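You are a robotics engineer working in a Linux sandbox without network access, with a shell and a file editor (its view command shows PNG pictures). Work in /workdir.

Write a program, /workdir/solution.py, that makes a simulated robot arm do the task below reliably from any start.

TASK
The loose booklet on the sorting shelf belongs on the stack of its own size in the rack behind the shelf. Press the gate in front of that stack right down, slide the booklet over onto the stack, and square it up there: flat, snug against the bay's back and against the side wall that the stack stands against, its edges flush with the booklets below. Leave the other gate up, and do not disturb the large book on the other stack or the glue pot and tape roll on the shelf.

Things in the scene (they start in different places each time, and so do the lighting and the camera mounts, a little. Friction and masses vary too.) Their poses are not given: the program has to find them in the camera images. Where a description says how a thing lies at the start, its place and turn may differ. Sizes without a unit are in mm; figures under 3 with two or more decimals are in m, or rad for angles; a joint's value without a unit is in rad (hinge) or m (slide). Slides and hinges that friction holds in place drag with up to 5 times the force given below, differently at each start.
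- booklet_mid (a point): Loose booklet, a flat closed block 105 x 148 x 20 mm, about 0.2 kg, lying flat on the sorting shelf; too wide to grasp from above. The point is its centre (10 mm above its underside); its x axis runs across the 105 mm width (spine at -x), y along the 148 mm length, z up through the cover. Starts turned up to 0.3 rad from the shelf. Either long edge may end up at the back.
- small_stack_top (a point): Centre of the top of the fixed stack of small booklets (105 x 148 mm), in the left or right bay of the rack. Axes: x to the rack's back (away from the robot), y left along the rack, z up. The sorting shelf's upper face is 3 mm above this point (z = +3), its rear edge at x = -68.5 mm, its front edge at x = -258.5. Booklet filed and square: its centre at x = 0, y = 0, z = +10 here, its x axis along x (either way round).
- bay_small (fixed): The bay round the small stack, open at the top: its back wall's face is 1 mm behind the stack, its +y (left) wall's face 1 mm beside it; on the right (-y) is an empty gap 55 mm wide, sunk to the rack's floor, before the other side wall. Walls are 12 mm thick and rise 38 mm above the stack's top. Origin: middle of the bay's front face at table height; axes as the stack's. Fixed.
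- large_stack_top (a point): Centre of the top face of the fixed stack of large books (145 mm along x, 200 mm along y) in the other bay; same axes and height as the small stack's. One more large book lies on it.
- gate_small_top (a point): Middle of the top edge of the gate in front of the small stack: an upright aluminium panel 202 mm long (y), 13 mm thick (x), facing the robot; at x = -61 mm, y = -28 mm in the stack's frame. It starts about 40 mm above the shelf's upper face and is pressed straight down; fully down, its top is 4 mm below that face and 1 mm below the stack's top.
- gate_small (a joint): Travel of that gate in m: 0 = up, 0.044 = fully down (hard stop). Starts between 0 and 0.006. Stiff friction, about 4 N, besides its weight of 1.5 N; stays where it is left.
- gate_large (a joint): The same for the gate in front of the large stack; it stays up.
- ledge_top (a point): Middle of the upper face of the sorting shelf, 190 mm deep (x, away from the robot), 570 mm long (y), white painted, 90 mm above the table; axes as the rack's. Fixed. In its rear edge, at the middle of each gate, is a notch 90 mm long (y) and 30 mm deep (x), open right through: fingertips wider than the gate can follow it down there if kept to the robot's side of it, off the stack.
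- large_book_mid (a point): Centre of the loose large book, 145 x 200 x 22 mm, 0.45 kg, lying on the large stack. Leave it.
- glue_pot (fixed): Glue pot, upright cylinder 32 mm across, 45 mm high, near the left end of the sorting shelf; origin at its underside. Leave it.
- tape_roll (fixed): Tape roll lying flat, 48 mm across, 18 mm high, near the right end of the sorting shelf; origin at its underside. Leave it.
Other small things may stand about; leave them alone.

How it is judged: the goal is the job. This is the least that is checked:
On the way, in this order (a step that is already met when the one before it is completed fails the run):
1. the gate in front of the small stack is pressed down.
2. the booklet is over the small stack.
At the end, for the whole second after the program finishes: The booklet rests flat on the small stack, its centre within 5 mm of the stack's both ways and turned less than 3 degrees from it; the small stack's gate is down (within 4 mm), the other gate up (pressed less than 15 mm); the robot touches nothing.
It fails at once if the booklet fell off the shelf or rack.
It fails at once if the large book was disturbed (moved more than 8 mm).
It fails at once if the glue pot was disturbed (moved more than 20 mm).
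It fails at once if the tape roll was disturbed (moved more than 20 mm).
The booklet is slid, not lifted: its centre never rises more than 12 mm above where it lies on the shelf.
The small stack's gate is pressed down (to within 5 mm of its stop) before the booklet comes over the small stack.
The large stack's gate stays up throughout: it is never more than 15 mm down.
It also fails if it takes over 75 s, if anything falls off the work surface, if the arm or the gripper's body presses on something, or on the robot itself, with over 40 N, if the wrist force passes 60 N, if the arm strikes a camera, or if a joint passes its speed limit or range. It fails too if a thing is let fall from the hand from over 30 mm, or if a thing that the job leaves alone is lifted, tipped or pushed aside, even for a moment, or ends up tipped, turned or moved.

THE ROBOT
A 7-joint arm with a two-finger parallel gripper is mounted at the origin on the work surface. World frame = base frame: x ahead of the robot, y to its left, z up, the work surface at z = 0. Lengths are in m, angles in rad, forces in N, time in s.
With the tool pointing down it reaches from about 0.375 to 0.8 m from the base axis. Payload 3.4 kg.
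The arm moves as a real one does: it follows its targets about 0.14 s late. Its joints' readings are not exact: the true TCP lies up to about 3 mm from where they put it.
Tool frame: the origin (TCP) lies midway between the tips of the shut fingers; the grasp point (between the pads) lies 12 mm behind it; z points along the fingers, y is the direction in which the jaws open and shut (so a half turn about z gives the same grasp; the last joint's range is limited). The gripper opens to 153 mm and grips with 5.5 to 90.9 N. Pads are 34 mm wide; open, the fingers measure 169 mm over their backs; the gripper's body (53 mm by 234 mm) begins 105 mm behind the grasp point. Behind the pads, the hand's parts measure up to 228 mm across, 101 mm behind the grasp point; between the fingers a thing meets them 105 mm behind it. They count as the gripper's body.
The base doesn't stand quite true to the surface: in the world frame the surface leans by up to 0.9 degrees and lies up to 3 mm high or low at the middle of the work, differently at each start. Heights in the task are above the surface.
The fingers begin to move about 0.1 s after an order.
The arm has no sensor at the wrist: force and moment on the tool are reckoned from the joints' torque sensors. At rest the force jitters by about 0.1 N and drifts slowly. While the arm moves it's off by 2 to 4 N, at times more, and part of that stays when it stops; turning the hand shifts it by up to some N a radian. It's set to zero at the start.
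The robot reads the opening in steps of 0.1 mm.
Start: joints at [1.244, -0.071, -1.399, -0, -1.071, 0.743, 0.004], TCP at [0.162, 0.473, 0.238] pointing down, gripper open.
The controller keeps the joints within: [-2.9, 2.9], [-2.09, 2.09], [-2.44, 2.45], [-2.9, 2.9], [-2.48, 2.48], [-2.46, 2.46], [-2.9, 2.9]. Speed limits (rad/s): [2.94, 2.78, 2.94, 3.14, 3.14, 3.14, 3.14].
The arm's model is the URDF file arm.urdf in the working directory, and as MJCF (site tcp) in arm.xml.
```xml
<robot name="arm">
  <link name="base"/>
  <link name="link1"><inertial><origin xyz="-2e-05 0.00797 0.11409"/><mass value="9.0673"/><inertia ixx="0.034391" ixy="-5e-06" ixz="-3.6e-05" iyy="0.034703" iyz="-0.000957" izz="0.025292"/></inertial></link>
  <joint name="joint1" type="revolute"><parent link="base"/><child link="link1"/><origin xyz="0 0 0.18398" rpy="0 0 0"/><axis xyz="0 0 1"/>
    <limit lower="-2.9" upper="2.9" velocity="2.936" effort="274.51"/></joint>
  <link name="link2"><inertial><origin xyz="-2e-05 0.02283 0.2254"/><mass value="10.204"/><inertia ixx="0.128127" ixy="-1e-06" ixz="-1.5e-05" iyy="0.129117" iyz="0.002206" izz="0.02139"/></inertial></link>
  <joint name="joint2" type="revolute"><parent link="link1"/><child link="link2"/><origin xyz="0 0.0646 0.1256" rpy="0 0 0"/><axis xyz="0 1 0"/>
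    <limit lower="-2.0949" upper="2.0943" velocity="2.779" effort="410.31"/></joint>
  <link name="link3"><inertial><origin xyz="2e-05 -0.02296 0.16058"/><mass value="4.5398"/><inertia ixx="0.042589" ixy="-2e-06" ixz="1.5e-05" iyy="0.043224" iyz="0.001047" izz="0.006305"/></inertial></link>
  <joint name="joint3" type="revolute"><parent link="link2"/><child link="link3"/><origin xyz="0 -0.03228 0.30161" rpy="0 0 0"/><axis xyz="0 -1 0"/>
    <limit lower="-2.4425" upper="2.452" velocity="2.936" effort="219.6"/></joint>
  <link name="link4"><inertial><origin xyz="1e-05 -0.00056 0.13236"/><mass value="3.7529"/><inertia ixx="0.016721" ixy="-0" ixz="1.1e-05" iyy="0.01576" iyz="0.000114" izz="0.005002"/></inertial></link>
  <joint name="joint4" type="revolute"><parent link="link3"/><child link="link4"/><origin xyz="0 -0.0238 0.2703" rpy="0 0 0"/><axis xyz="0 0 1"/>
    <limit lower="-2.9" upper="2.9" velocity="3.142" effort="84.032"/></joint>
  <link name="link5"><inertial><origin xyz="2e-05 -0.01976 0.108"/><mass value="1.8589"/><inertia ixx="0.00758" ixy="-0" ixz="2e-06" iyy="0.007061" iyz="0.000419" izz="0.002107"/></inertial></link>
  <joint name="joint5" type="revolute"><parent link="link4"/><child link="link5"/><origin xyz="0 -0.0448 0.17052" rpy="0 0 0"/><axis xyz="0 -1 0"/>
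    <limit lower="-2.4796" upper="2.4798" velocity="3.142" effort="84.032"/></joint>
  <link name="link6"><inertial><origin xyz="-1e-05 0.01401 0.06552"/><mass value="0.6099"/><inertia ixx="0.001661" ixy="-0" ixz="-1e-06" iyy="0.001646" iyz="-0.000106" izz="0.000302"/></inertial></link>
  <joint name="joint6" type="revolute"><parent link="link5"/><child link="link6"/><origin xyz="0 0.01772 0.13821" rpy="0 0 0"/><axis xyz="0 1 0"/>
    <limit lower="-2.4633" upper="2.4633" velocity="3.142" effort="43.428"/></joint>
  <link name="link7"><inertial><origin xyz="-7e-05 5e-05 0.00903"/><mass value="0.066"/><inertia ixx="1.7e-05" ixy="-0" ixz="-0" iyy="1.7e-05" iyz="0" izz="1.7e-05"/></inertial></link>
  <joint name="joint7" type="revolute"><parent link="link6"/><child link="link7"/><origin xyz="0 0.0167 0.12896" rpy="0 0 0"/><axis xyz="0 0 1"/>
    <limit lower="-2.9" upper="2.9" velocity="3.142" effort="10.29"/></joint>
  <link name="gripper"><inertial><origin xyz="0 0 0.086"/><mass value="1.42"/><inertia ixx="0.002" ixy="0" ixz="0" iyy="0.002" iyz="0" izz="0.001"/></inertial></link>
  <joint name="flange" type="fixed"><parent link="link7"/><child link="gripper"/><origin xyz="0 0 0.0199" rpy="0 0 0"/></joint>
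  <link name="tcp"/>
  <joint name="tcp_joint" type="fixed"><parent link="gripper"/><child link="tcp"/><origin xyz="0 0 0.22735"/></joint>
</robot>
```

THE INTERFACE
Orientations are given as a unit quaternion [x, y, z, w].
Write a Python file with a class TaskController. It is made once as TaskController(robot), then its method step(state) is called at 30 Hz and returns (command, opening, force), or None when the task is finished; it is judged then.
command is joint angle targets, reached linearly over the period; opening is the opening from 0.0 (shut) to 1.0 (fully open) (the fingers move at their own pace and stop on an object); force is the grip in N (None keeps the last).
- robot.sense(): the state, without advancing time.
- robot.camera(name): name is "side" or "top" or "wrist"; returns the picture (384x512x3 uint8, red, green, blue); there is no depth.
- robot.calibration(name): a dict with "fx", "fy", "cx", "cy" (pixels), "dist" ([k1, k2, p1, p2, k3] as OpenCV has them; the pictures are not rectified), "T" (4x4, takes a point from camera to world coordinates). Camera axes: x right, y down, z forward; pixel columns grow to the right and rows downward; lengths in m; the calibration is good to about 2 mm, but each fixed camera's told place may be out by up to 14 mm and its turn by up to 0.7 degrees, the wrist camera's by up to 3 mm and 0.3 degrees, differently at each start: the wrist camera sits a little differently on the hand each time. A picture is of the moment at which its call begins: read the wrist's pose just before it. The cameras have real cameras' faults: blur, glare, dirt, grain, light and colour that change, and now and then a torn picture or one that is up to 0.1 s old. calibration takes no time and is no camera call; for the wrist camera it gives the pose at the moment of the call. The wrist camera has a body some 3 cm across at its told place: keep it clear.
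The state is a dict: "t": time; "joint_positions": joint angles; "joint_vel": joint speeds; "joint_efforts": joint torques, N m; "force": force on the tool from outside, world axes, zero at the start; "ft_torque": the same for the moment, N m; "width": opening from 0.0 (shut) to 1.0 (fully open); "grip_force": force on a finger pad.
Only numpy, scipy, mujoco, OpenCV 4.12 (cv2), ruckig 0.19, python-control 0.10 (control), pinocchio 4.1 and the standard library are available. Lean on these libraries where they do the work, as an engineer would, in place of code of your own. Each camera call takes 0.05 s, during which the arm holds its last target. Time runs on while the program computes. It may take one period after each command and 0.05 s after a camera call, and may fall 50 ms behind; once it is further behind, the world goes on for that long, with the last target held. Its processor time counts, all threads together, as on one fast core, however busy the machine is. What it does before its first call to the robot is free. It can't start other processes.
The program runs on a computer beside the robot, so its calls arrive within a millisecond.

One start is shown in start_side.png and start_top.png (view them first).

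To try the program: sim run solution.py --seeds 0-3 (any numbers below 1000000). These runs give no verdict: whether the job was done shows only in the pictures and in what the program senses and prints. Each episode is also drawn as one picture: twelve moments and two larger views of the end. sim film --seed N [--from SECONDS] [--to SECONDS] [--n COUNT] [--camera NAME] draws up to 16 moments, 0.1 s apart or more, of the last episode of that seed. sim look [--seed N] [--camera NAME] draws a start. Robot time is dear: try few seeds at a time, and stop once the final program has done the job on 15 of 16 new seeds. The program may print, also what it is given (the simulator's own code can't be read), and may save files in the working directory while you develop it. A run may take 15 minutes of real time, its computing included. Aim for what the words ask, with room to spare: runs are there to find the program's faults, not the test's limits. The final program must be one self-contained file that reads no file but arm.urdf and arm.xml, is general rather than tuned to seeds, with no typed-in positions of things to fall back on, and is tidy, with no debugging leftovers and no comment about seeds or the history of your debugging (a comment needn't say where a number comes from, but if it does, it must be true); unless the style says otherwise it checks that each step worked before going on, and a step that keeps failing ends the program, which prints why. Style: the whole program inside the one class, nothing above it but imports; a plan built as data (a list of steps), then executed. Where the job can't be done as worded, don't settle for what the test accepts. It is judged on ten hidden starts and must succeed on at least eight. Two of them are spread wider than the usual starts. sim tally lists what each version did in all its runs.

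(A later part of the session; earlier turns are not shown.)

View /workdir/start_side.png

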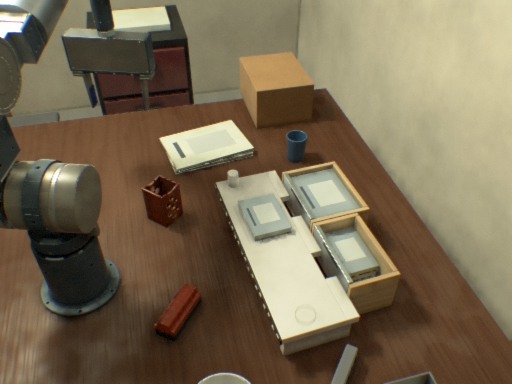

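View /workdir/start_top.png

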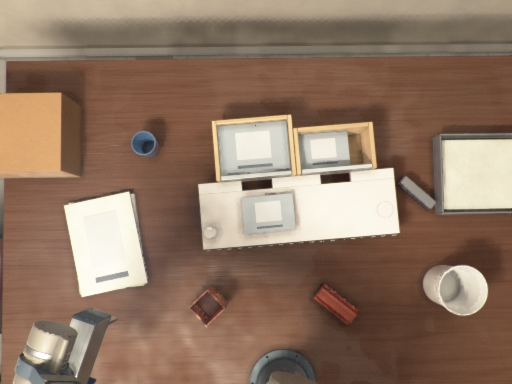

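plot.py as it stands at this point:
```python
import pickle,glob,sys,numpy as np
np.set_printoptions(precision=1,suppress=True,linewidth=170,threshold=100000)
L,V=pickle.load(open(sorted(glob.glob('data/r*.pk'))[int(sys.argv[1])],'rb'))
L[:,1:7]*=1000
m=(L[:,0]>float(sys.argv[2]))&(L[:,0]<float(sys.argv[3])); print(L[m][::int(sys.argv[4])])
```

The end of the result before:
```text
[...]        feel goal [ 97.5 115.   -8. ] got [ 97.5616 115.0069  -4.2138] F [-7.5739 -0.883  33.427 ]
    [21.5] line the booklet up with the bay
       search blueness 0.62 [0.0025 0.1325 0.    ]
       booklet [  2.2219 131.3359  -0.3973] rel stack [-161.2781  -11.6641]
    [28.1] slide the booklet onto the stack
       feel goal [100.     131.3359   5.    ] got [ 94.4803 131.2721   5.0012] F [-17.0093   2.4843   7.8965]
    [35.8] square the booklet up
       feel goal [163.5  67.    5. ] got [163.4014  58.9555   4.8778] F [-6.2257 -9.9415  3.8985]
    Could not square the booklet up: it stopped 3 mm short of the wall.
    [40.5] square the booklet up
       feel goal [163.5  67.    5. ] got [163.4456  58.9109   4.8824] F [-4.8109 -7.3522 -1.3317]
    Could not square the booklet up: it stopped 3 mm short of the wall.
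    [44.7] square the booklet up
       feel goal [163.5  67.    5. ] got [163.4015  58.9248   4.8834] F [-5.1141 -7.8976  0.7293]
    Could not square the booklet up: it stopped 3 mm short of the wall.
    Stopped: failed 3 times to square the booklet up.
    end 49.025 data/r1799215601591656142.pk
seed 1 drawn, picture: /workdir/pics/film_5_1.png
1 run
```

```bash
cd /workdir; python3 plot.py -1 9 16.7 3;  python3 plot.py -1 22.5 26.5 4; python3 plot.py -1 30 40 4
```

View /workdir/pics/film_5_1.png

```text
[[  9.   75.  190.    8.   74.2 189.7   9.5   2.7   1.8  -1.3   0.4   0. ]
 [  9.1  75.  190.    8.   74.  189.7   7.3   1.9   0.6  -0.1   0.4   0. ]
 [  9.2  75.  190.    8.   74.7 189.9   7.5   2.1   1.2   1.1   0.4   0. ]
 [  9.3  75.  190.    7.8  74.9 190.    7.6   1.8   2.2   0.4   0.4   0. ]
 [  9.4  75.  190.    7.2  75.4 190.2   7.9   1.5   2.    0.1   0.4   0. ]
 [  9.5  75.  190.    6.6  76.1 190.4   8.1   2.2   1.4   0.6   0.4   0. ]
 [  9.6  75.  190.    6.   75.9 190.3   7.5   1.9   2.1   1.    0.4   0. ]
 [  9.7  75.  190.    5.4  75.3 190.1   6.5   2.3   2.7   0.7   0.4   0. ]
 [  9.8  75.  190.    4.8  75.1 190.    5.7   0.6   1.9   1.    0.4   0. ]
 [  9.9  75.  190.    4.2  75.1 190.    5.1   0.2   1.9   0.3   0.4   0. ]
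 [ 10.   75.  190.    3.6  75.1 190.    4.6   0.8   1.5  -0.3   0.4   0. ]
 [ 10.1  75.  190.    3.   75.  190.    4.1   0.9   1.5   0.6   0.4   0. ]
 [ 10.2  75.  190.    2.4  74.9 190.    3.5   2.2   1.3   0.1   0.4   0. ]
 [ 10.3  75.  190.    1.8  74.8 189.9   3.    1.9   1.6  -0.1   0.4   0. ]
 [ 10.4  75.  190.    1.2  74.8 190.    2.6   2.    1.3   0.5   0.4   0. ]
 [ 10.5  74.9 190.    0.   74.9 190.    0.    1.7   2.    8.1   0.4   3.8]
 [ 10.6  74.9 190.    3.2  74.9 190.   -0.    0.    1.6  11.8   0.4   5.6]
 [ 10.7  74.9 190.   15.2  74.9 190.    0.4   2.7   2.1  -0.2   0.4   0. ]
 [ 10.8  74.9 190.   34.2  73.1 189.4   5.5   2.3   1.7  -2.5   0.4   0. ]
 [ 10.9  74.9 190.   53.9  73.  189.4  20.5   0.3   2.   -2.5   0.4   0. ]
 [ 11.   74.9 190.   68.9  75.3 190.3  42.3   2.3   1.5  -0.1   0.4   0. ]
 [ 11.1  74.9 190.   74.6  77.4 191.2  62.7   2.    1.8  -0.3   0.4   0. ]
 [ 11.2  74.9 190.   75.   78.2 191.5  74.5   1.5   0.8   1.    0.4   0. ]
 [ 11.3  75.3 188.8  75.   76.8 191.   76.7   2.    1.1  -0.1   0.4   0. ]
 [ 11.4  77.8 180.4  75.   74.5 189.9  74.9   1.8   2.4   0.4   0.4   0. ]
 [ 11.5  83.1 163.   75.   74.8 185.7  73.7   2.3   3.1  -0.5   0.4   0. ]
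 [ 11.6  89.4 141.8  75.   78.5 174.1  73.6   1.    3.5  -0.5   0.4   0. ]
 [ 11.7  94.6 124.5  75.   84.5 154.9  73.8   1.8   1.7  -0.7   0.4   0. ]
 [ 11.8  97.1 116.2  75.   90.8 134.3  74.3   1.6   0.3  -0.1   0.4   0. ]
 [ 11.9  97.5 115.   75.   95.4 119.7  74.5   2.4   1.   -0.8   0.4   0. ]
 [ 12.   97.5 115.   75.   97.2 114.6  74.7   2.1   0.7  -0.4   0.4   0. ]
 [ 12.1  97.5 115.   74.6  97.4 114.7  74.8   1.7   1.1   0.1   0.4   0. ]
 [ 12.2  97.5 115.   69.6  97.4 115.4  74.8   1.9   1.8  -0.1   0.4   0. ]
 [ 12.3  97.5 115.   61.7  98.2 115.9  73.6   1.9   1.8   1.9   0.4   0. ]
 [ 12.4  97.5 115.   53.7  98.2 115.9  67.7   1.7   2.    1.4   0.4   0. ]
 [ 12.5  97.5 115.   46.3  97.1 115.6  58.5   1.7   2.5   1.6   0.4   0. ]
 [ 12.6  97.5 115.   44.   96.2 115.4  49.6   1.4   2.6   0.3   0.4   0. ]
 [ 12.7  97.5 115.   44.   95.7 115.3  44.    1.4   1.9  -0.6   0.4   0. ]
 [ 12.8  97.5 115.   44.   96.3 115.2  43.    0.8   2.2  -0.3   0.4   0. ]
 [ 12.9  97.5 115.   42.1  97.2 115.2  43.4   1.9   1.9  -0.5   0.4   0. ]
 [ 13.   97.5 115.   39.6  98.1 115.3  43.4   1.9   0.5   0.7   0.4   0. ]
 [ 13.1  97.5 115.   37.1  98.4 115.3  41.8   1.7   1.7   0.1   0.4   0. ]
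 [ 13.2  97.5 115.   34.6  97.8 115.1  39.    0.7   1.8   1.3   0.4   0. ]
 [ 13.3  97.5 115.   32.1  97.5 115.1  36.6   1.1   2.4  11.6   0.4   5.4]
 [ 13.4  97.5 115.   29.6  97.6 115.1  35.   -0.8   1.2  11.8   0.4   5.4]
 [ 13.5  97.5 115.   27.1  97.6 115.1  33.1  -0.9   2.4  12.7   0.4   5.4]
 [ 13.6  97.5 115.   24.6  97.6 115.1  30.6  -1.1   1.9  10.8   0.4   5.5]
 [ 13.7  97.5 115.   22.1  97.6 115.1  28.   -1.    2.8  10.7   0.4   5.5]
 [ 13.8  97.5 115.   19.6  97.6 115.1  25.5  -0.2   2.2  10.3   0.4   5.5]
 [ 13.9  97.5 115.   17.1  97.6 115.1  23.   -1.8   2.3  10.    0.4   5.5]
 [ 14.   97.5 115.   14.6  97.6 115.1  20.5  -0.7   2.2  11.    0.4   5.5]
 [ 14.1  97.5 115.   12.1  97.6 115.1  18.   -0.9   2.   11.3   0.4   5.5]
 [ 14.2  97.5 115.    9.6  97.6 115.1  15.5  -0.2   3.1  11.    0.4   5.5]
 [ 14.3  97.5 115.    7.1  97.7 115.1  13.   -1.8   2.5  10.9   0.4   5.5]
 [ 14.4  97.5 115.    4.6  97.7 115.1  10.5  -2.    2.9  11.    0.4   5.5]
 [ 14.5  97.5 115.    2.1  97.7 115.1   8.   -1.3   3.   10.4   0.4   5.5]
 [ 14.6  97.5 115.   -0.4  97.7 115.1   5.5  -0.7   3.4  10.8   0.4   5.5]
 [ 14.7  97.5 115.   -1.   97.7 115.1   3.   -0.4   3.2  11.4   0.4   5.4]
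 [ 14.8  97.5 115.   -1.4  97.7 115.1   1.2  -0.3   2.9  10.4   0.4   5.3]
 [ 14.9  97.5 115.   -2.   97.7 115.1   0.5  -1.5   3.9  10.7   0.4   5.3]
 [ 15.   97.5 115.   -2.6  97.7 115.1   0.2  -1.5   2.8  10.8   0.4   5.3]
 [ 15.1  97.5 115.   -3.2  97.7 115.1  -0.4  -1.7   1.9  11.3   0.4   5.3]
 [ 15.2  97.5 115.   -3.8  97.7 115.1  -1.   -1.6   2.4  10.7   0.4   5.3]
 [ 15.3  97.5 115.   -4.4  97.7 115.1  -1.6  -1.6   3.   10.    0.4   5.3]
 [ 15.4  97.5 115.   -5.   97.7 115.1  -2.2  -1.2   2.9  10.3   0.4   5.3]
 [ 15.5  97.5 115.   -5.6  97.7 115.1  -2.8  -0.9   2.5  10.3   0.4   5.3]
 [ 15.6  97.5 115.   -6.2  97.7 115.1  -3.4  -1.4   2.5  10.    0.4   5.3]
 [ 15.7  97.5 115.   -6.8  97.7 115.1  -4.   -2.    2.7  10.8   0.4   5.8]
 [ 15.8  97.5 115.   -7.4  97.7 115.1  -4.1  -4.5   2.7  19.9   0.4  10.2]
 [ 15.9  97.5 115.   -8.   97.7 115.1  -4.2  -6.5   2.7  25.3   0.4  13. ]
 [ 16.   97.5 115.   -7.6  97.8 115.1  -4.2  -8.3   1.9  30.9   0.4  15.6]
 [ 16.1  97.5 115.   -1.9  97.8 115.1  -4.2  -7.9   1.7  30.9   0.4  15.5]
 [ 16.2  97.5 115.   13.1  97.8 115.1  -3.9   0.8   1.1  -0.9   0.4   0. ]
 [ 16.3  97.5 115.   32.8  95.6 114.6   1.5   1.7   2.   -3.1   0.4   0. ]
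 [ 16.4  97.5 115.   52.6  95.5 114.6  18.2   2.2   1.7  -0.4   0.4   0. ]
 [ 16.5  97.5 115.   68.2  98.4 115.2  41.1   1.3   1.    0.4   0.4   0. ]
 [ 16.6  97.5 115.   74.5 100.4 115.7  61.7   1.4   2.5   1.    0.4   0. ]]
[[ 22.5  -8.   63.   75.   -8.9  63.1  74.3   0.1   0.7   0.7 125.    0. ]
 [ 22.6  -8.   63.   69.6  -7.2  63.4  74.8  -0.2   1.6   1.  125.    0. ]
 [ 22.8  -8.   63.   59.   -6.   63.6  71.4   1.9   0.9   1.9 125.    0. ]
 [ 22.9  -8.   63.   48.3  -8.5  63.1  60.6   0.5   1.2  -0.2 125.    0. ]
 [ 23.   -8.   63.   37.7  -9.2  62.8  49.3  -0.7   1.6   0.5 125.    0. ]
 [ 23.2  -8.   63.   27.   -8.4  62.9  39.7   1.    1.2  -0.1 125.    0. ]
 [ 23.3  -8.   63.   16.3  -7.8  63.   29.8   0.9  -0.1   0.3 125.    0. ]
 [ 23.4  -8.   63.    6.7  -7.9  63.   18.8   0.9   1.5  -0.2 125.    0. ]
 [ 23.6  -8.   63.    5.   -8.5  62.9   8.5   0.7   1.8  -0.3 125.    0. ]
 [ 23.7  -8.   63.    5.   -9.1  62.8   4.4   1.6   0.7  -0.4 125.    0. ]
 [ 23.8  -8.   63.    5.   -8.1  62.9   4.6   1.7  -0.2   0.1 125.    0. ]
 [ 24.   -8.   63.    5.   -7.9  63.    4.9   0.6   0.3  -2.3 105.   12.9]
 [ 24.1  -8.   63.    5.   -7.7  63.    5.    0.6   0.7  -3.  105.   12. ]
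 [ 24.2  -7.3  68.6   5.   -7.4  63.    5.2   0.5   0.6  -2.2 105.   12. ]
 [ 24.4  -5.9  81.    4.9  -7.2  66.4   5.3   0.4   1.2  -2.1 105.   12. ]
 [ 24.5  -4.4  93.5   4.8  -6.1  77.7   5.1   1.1   1.3  -2.7 105.   12. ]
 [ 24.6  -2.9 106.    4.7  -4.5  91.1   4.9   1.9   1.   -1.  105.   12. ]
 [ 24.8  -1.5 118.5   4.6  -2.9 103.6   5.    0.7  -0.5   0.9 105.   12. ]
 [ 24.9  -0.2 129.3   4.5  -1.4 115.9   5.    1.5  -0.1   2.4 105.   12. ]
 [ 25.    0.  131.    4.5   0.  127.    5.    1.7  -0.7   4.8 105.   12. ]
 [ 25.2   0.  131.    4.5   0.6 131.    5.    2.1  -0.7   7.5 105.   12. ]
 [ 25.3   0.  131.    4.5   0.6 131.1   5.    1.8   0.7   7.7 105.   12. ]
 [ 25.4   0.  131.    4.5   0.4 131.4   4.9   1.8   2.4   1.2 112.5   0. ]
 [ 25.6   0.  131.    4.5   0.2 131.5   4.8   2.    2.3   0.8 124.2   0. ]
 [ 25.7  -0.  131.   10.6  -0.2 131.4   4.6   3.2   2.9   0.5 125.    0. ]
 [ 25.8   0.  131.   32.   -1.9 130.9   7.3   2.6   2.4  -2.6 125.    0. ]
 [ 26.    0.  131.   58.   -2.2 130.9  25.2   1.9   1.1  -1.9 125.    0. ]
 [ 26.1   0.  131.   73.2   1.3 132.   53.9   1.5   1.6  -0.2 125.    0. ]
 [ 26.2  -0.  131.   75.    3.4 132.5  73.6   2.5   1.8   1.3 125.    0. ]
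 [ 26.4  -0.2 131.   75.7   1.4 131.8  76.3   1.7   1.7  -0.7 125.    0. ]]
[[ 30.  -79.3 131.3   8.6 -79.1 131.3  21.5  -7.3  -0.9   0.5  90.    0. ]
 [ 30.2 -79.3 131.3   5.  -79.5 131.1  10.8  -6.    1.6   0.2  90.    0. ]
 [ 30.3 -79.3 131.3   5.  -80.4 130.7   4.7  -6.5   0.7  -0.7  90.    0. ]
 [ 30.4 -78.  131.3   5.  -79.5 131.1   4.6  -4.9   1.7   0.1  90.    0. ]
 [ 30.6 -70.5 131.3   5.  -77.6 131.7   5.3  -6.6   1.4   0.1  90.    0. ]
 [ 30.7 -62.5 131.3   5.  -71.8 132.1   5.6  -6.6   1.3  -0.2  90.    0. ]
 [ 30.8 -54.5 131.3   5.  -64.  131.7   5.3  -6.2   0.6   1.4  90.    0.7]
 [ 31.  -46.5 131.3   5.  -56.  131.5   5.   -7.3   0.7   1.9  90.    0.7]
 [ 31.1 -38.5 131.3   5.  -48.2 131.5   4.9  -7.8   1.2   1.6  90.    0.7]
 [ 31.2 -30.5 131.3   5.  -40.1 131.6   5.   -7.5   0.4   1.   90.    0.6]
 [ 31.4 -22.5 131.3   5.  -32.2 131.6   5.   -7.3   0.3   1.2  90.    0.7]
 [ 31.5 -14.5 131.3   5.  -24.2 131.6   5.1  -8.   -0.3   0.7  90.    0.7]
 [ 31.6  -6.5 131.3   5.  -16.1 131.5   5.1  -8.2   1.1   1.9  90.    0.7]
 [ 31.8   1.5 131.3   5.   -8.1 131.4   5.   -7.5   1.4   0.9  90.    0.7]
 [ 31.9   9.5 131.3   5.   -0.1 131.4   5.   -7.5   1.8   0.6  90.    0.7]
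 [ 32.   17.5 131.3   5.    7.9 131.4   5.   -7.2   0.6   1.7  90.    0.7]
 [ 32.2  25.5 131.3   5.   15.9 131.4   5.   -8.2   1.3   1.7  90.    0.7]
 [ 32.3  33.5 131.3   5.   24.1 131.4   5.1  -7.7   0.7   1.9  90.    0.7]
 [ 32.4  41.5 131.3   5.   32.3 131.5   5.1  -7.6   1.8   2.8  90.    0.7]
 [ 32.6  49.5 131.3   5.   40.1 131.4   5.1  -7.3   0.3   0.3  90.    0.6]
 [ 32.7  57.5 131.3   5.   48.1 131.4   5.   -8.2   0.6   0.3  90.    0.3]
 [ 32.8  65.5 131.3   5.   55.9 131.3   4.8  -6.8   1.7  -1.4  90.    0.3]
 [ 33.   73.5 131.3   5.   63.9 131.3   4.9  -6.8   0.7   0.2  90.    0.3]
 [ 33.1  81.5 131.3   5.   71.9 131.3   5.   -7.8   0.6  -1.8  90.    0.3]
 [ 33.2  88.9 131.3   5.   79.9 131.3   5.   -9.    1.2   1.3  90.    0.9]
 [ 33.4  90.  131.3   5.   87.3 131.4   5.1  -6.5   0.7  -0.9  90.    0.4]
 [ 33.5  90.  131.3   5.   89.8 131.2   5.1  -8.9   1.1   0.7  90.    0.9]
 [ 33.6  90.8 131.3   5.   89.7 131.2   4.9  -7.8   0.8  -0.3  90.    0.1]
 [ 33.8  91.6 131.3   5.   89.8 131.2   4.9  -8.1   0.6  -1.3  90.    0.4]
 [ 33.9  92.4 131.3   5.   91.2 131.4   5.1  -7.7   0.7  -1.4  90.    0.4]
 [ 34.   93.2 131.3   5.   92.2 131.4   5.   -7.3   0.1  -0.3  90.    0.6]
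 [ 34.2  94.  131.3   5.   92.9 131.3   5.   -7.6   0.7   0.1  90.    0.6]
 [ 34.3  94.8 131.3   5.   93.7 131.3   5.   -7.9   0.3   1.4  90.    0.8]
 [ 34.4  95.6 131.3   5.   94.4 131.3   5.  -10.2   1.3   2.9  90.    1.6]
 [ 34.6  96.4 131.3   5.   94.4 131.3   5.  -13.8   2.1   5.7  90.    3.5]
 [ 34.7  97.2 131.3   5.   94.5 131.3   5.  -16.1   2.7   7.7  90.    4.6]
 [ 34.8  93.2 131.3   5.   94.5 131.3   5.  -15.4   2.6   7.4  90.    4.6]
 [ 35.   89.6 131.3   5.   94.3 131.2   5.   -8.2   1.8   1.7  90.    0.9]
 [ 35.1  89.5 131.3   5.4  91.5 130.7   4.8  -6.4   1.4   1.   90.    0. ]
 [ 35.2  89.5 131.3  15.1  89.6 130.7   5.1  -6.3   1.4   0.8  90.    0. ]
 [ 35.4  89.5 131.3  39.2  87.8 130.5  11.2  -8.    0.4  -2.4  90.    0. ]
 [ 35.5  89.5 131.3  63.7  88.5 130.8  32.9  -5.7   0.9  -1.9  90.    0. ]
 [ 35.6  89.5 131.3  74.4  91.8 131.7  61.   -5.8   1.1   1.5  90.    0. ]
 [ 35.8  89.5 131.2  75.   93.  132.1  76.   -6.2   0.6   1.6  90.    0. ]
 [ 35.9  93.2 126.4  75.   90.2 131.4  75.9  -6.6  -0.4   0.2  87.5   0. ]
 [ 36.  107.  108.3  75.   90.5 128.1  73.4  -6.5   1.8   1.1  62.4   0. ]
 [ 36.2 129.3  79.   75.  102.1 113.3  73.8  -7.    2.6  -0.   33.    0. ]
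 [ 36.3 150.2  51.4  75.  124.   85.8  74.8  -6.8   2.    0.7   5.4   0. ]
 [ 36.4 161.5  36.6  75.  146.   56.4  74.5  -5.4  -0.1   1.    0.4   0. ]
 [ 36.6 163.5  34.   75.  160.5  37.4  74.1  -4.5  -0.5  -0.3   0.4   0. ]
 [ 36.7 163.5  34.   75.  163.3  32.9  74.2  -6.1  -0.2   0.3   0.4   0. ]
 [ 36.8 163.5  34.   73.7 162.8  33.8  74.5  -6.1   0.4   0.3   0.4   0. ]
 [ 37.  163.5  34.   64.3 162.9  34.5  74.   -6.2   0.3   1.4   0.4   0. ]
 [ 37.1 163.5  34.   53.7 164.6  34.6  68.3  -6.7   1.1   0.9   0.4   0. ]
 [ 37.2 163.5  34.   43.  163.5  34.6  56.2  -5.8   0.4   0.    0.4   0. ]
 [ 37.4 163.5  34.   32.3 162.5  34.5  44.2  -6.2   1.2   0.    0.4   0. ]
 [ 37.5 163.5  34.   21.7 162.8  34.2  34.1  -6.4   1.   -0.    0.4   0. ]
 [ 37.6 163.5  34.   11.  163.3  34.   23.9  -4.6   0.4  -0.1   0.4   0. ]
 [ 37.8 163.5  34.    5.1 163.3  34.   13.2  -6.1   0.4  -0.3   0.4   0. ]
 [ 37.9 163.5  34.    5.  162.3  33.9   5.3  -6.    1.9   0.3   0.4   0. ]
 [ 38.  163.5  34.4   5.  162.9  34.    4.4  -5.8   1.2  -0.    0.4   0. ]
 [ 38.2 163.5  40.8   5.  163.7  34.1   4.6  -5.8   0.8   0.1   0.4   0. ]
 [ 38.3 163.5  48.8   5.  164.   38.2   5.   -4.7  -1.3  -0.3   0.4   0. ]
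 [ 38.4 163.5  56.    5.  164.   46.9   5.7  -5.5  -0.4  -0.6   0.4   0. ]
 [ 38.6 163.5  57.    5.  163.9  54.7   5.7  -5.8  -0.6   2.7   0.4   1.4]
 [ 38.7 163.5  57.    5.  164.   57.1   5.6  -5.3  -1.5   4.1   0.4   1.4]
 [ 38.8 163.5  57.8   5.  163.9  57.1   5.5  -5.   -1.2   4.1   0.4   1.4]
 [ 39.  163.5  58.6   5.  163.9  57.1   5.4  -4.5  -1.9   4.    0.4   1.4]
 [ 39.1 163.5  59.4   5.  163.6  57.8   5.1  -5.4  -1.    3.9   0.4   1.3]
 [ 39.2 163.5  60.2   5.  163.4  58.8   4.8  -5.4  -3.1   4.4   0.4   2.4]
 [ 39.4 163.5  61.    5.  163.4  58.9   4.9  -5.6  -7.6   3.7   0.4   4.4]
 [ 39.5 163.4  58.9   4.9 163.4  59.    4.9  -6.2  -9.9   3.9   0.4   5.6]
 [ 39.6 163.4  55.4   4.9 163.4  58.9   4.9  -6.2  -5.8   4.4   0.4   3.7]
 [ 39.8 163.4  54.    4.9 163.3  58.    4.6  -6.    1.4  -0.4   0.4   0. ]
 [ 39.9 163.4  54.    8.  163.   55.4   4.1  -7.8   0.9  -0.    0.4   0. ]]
```

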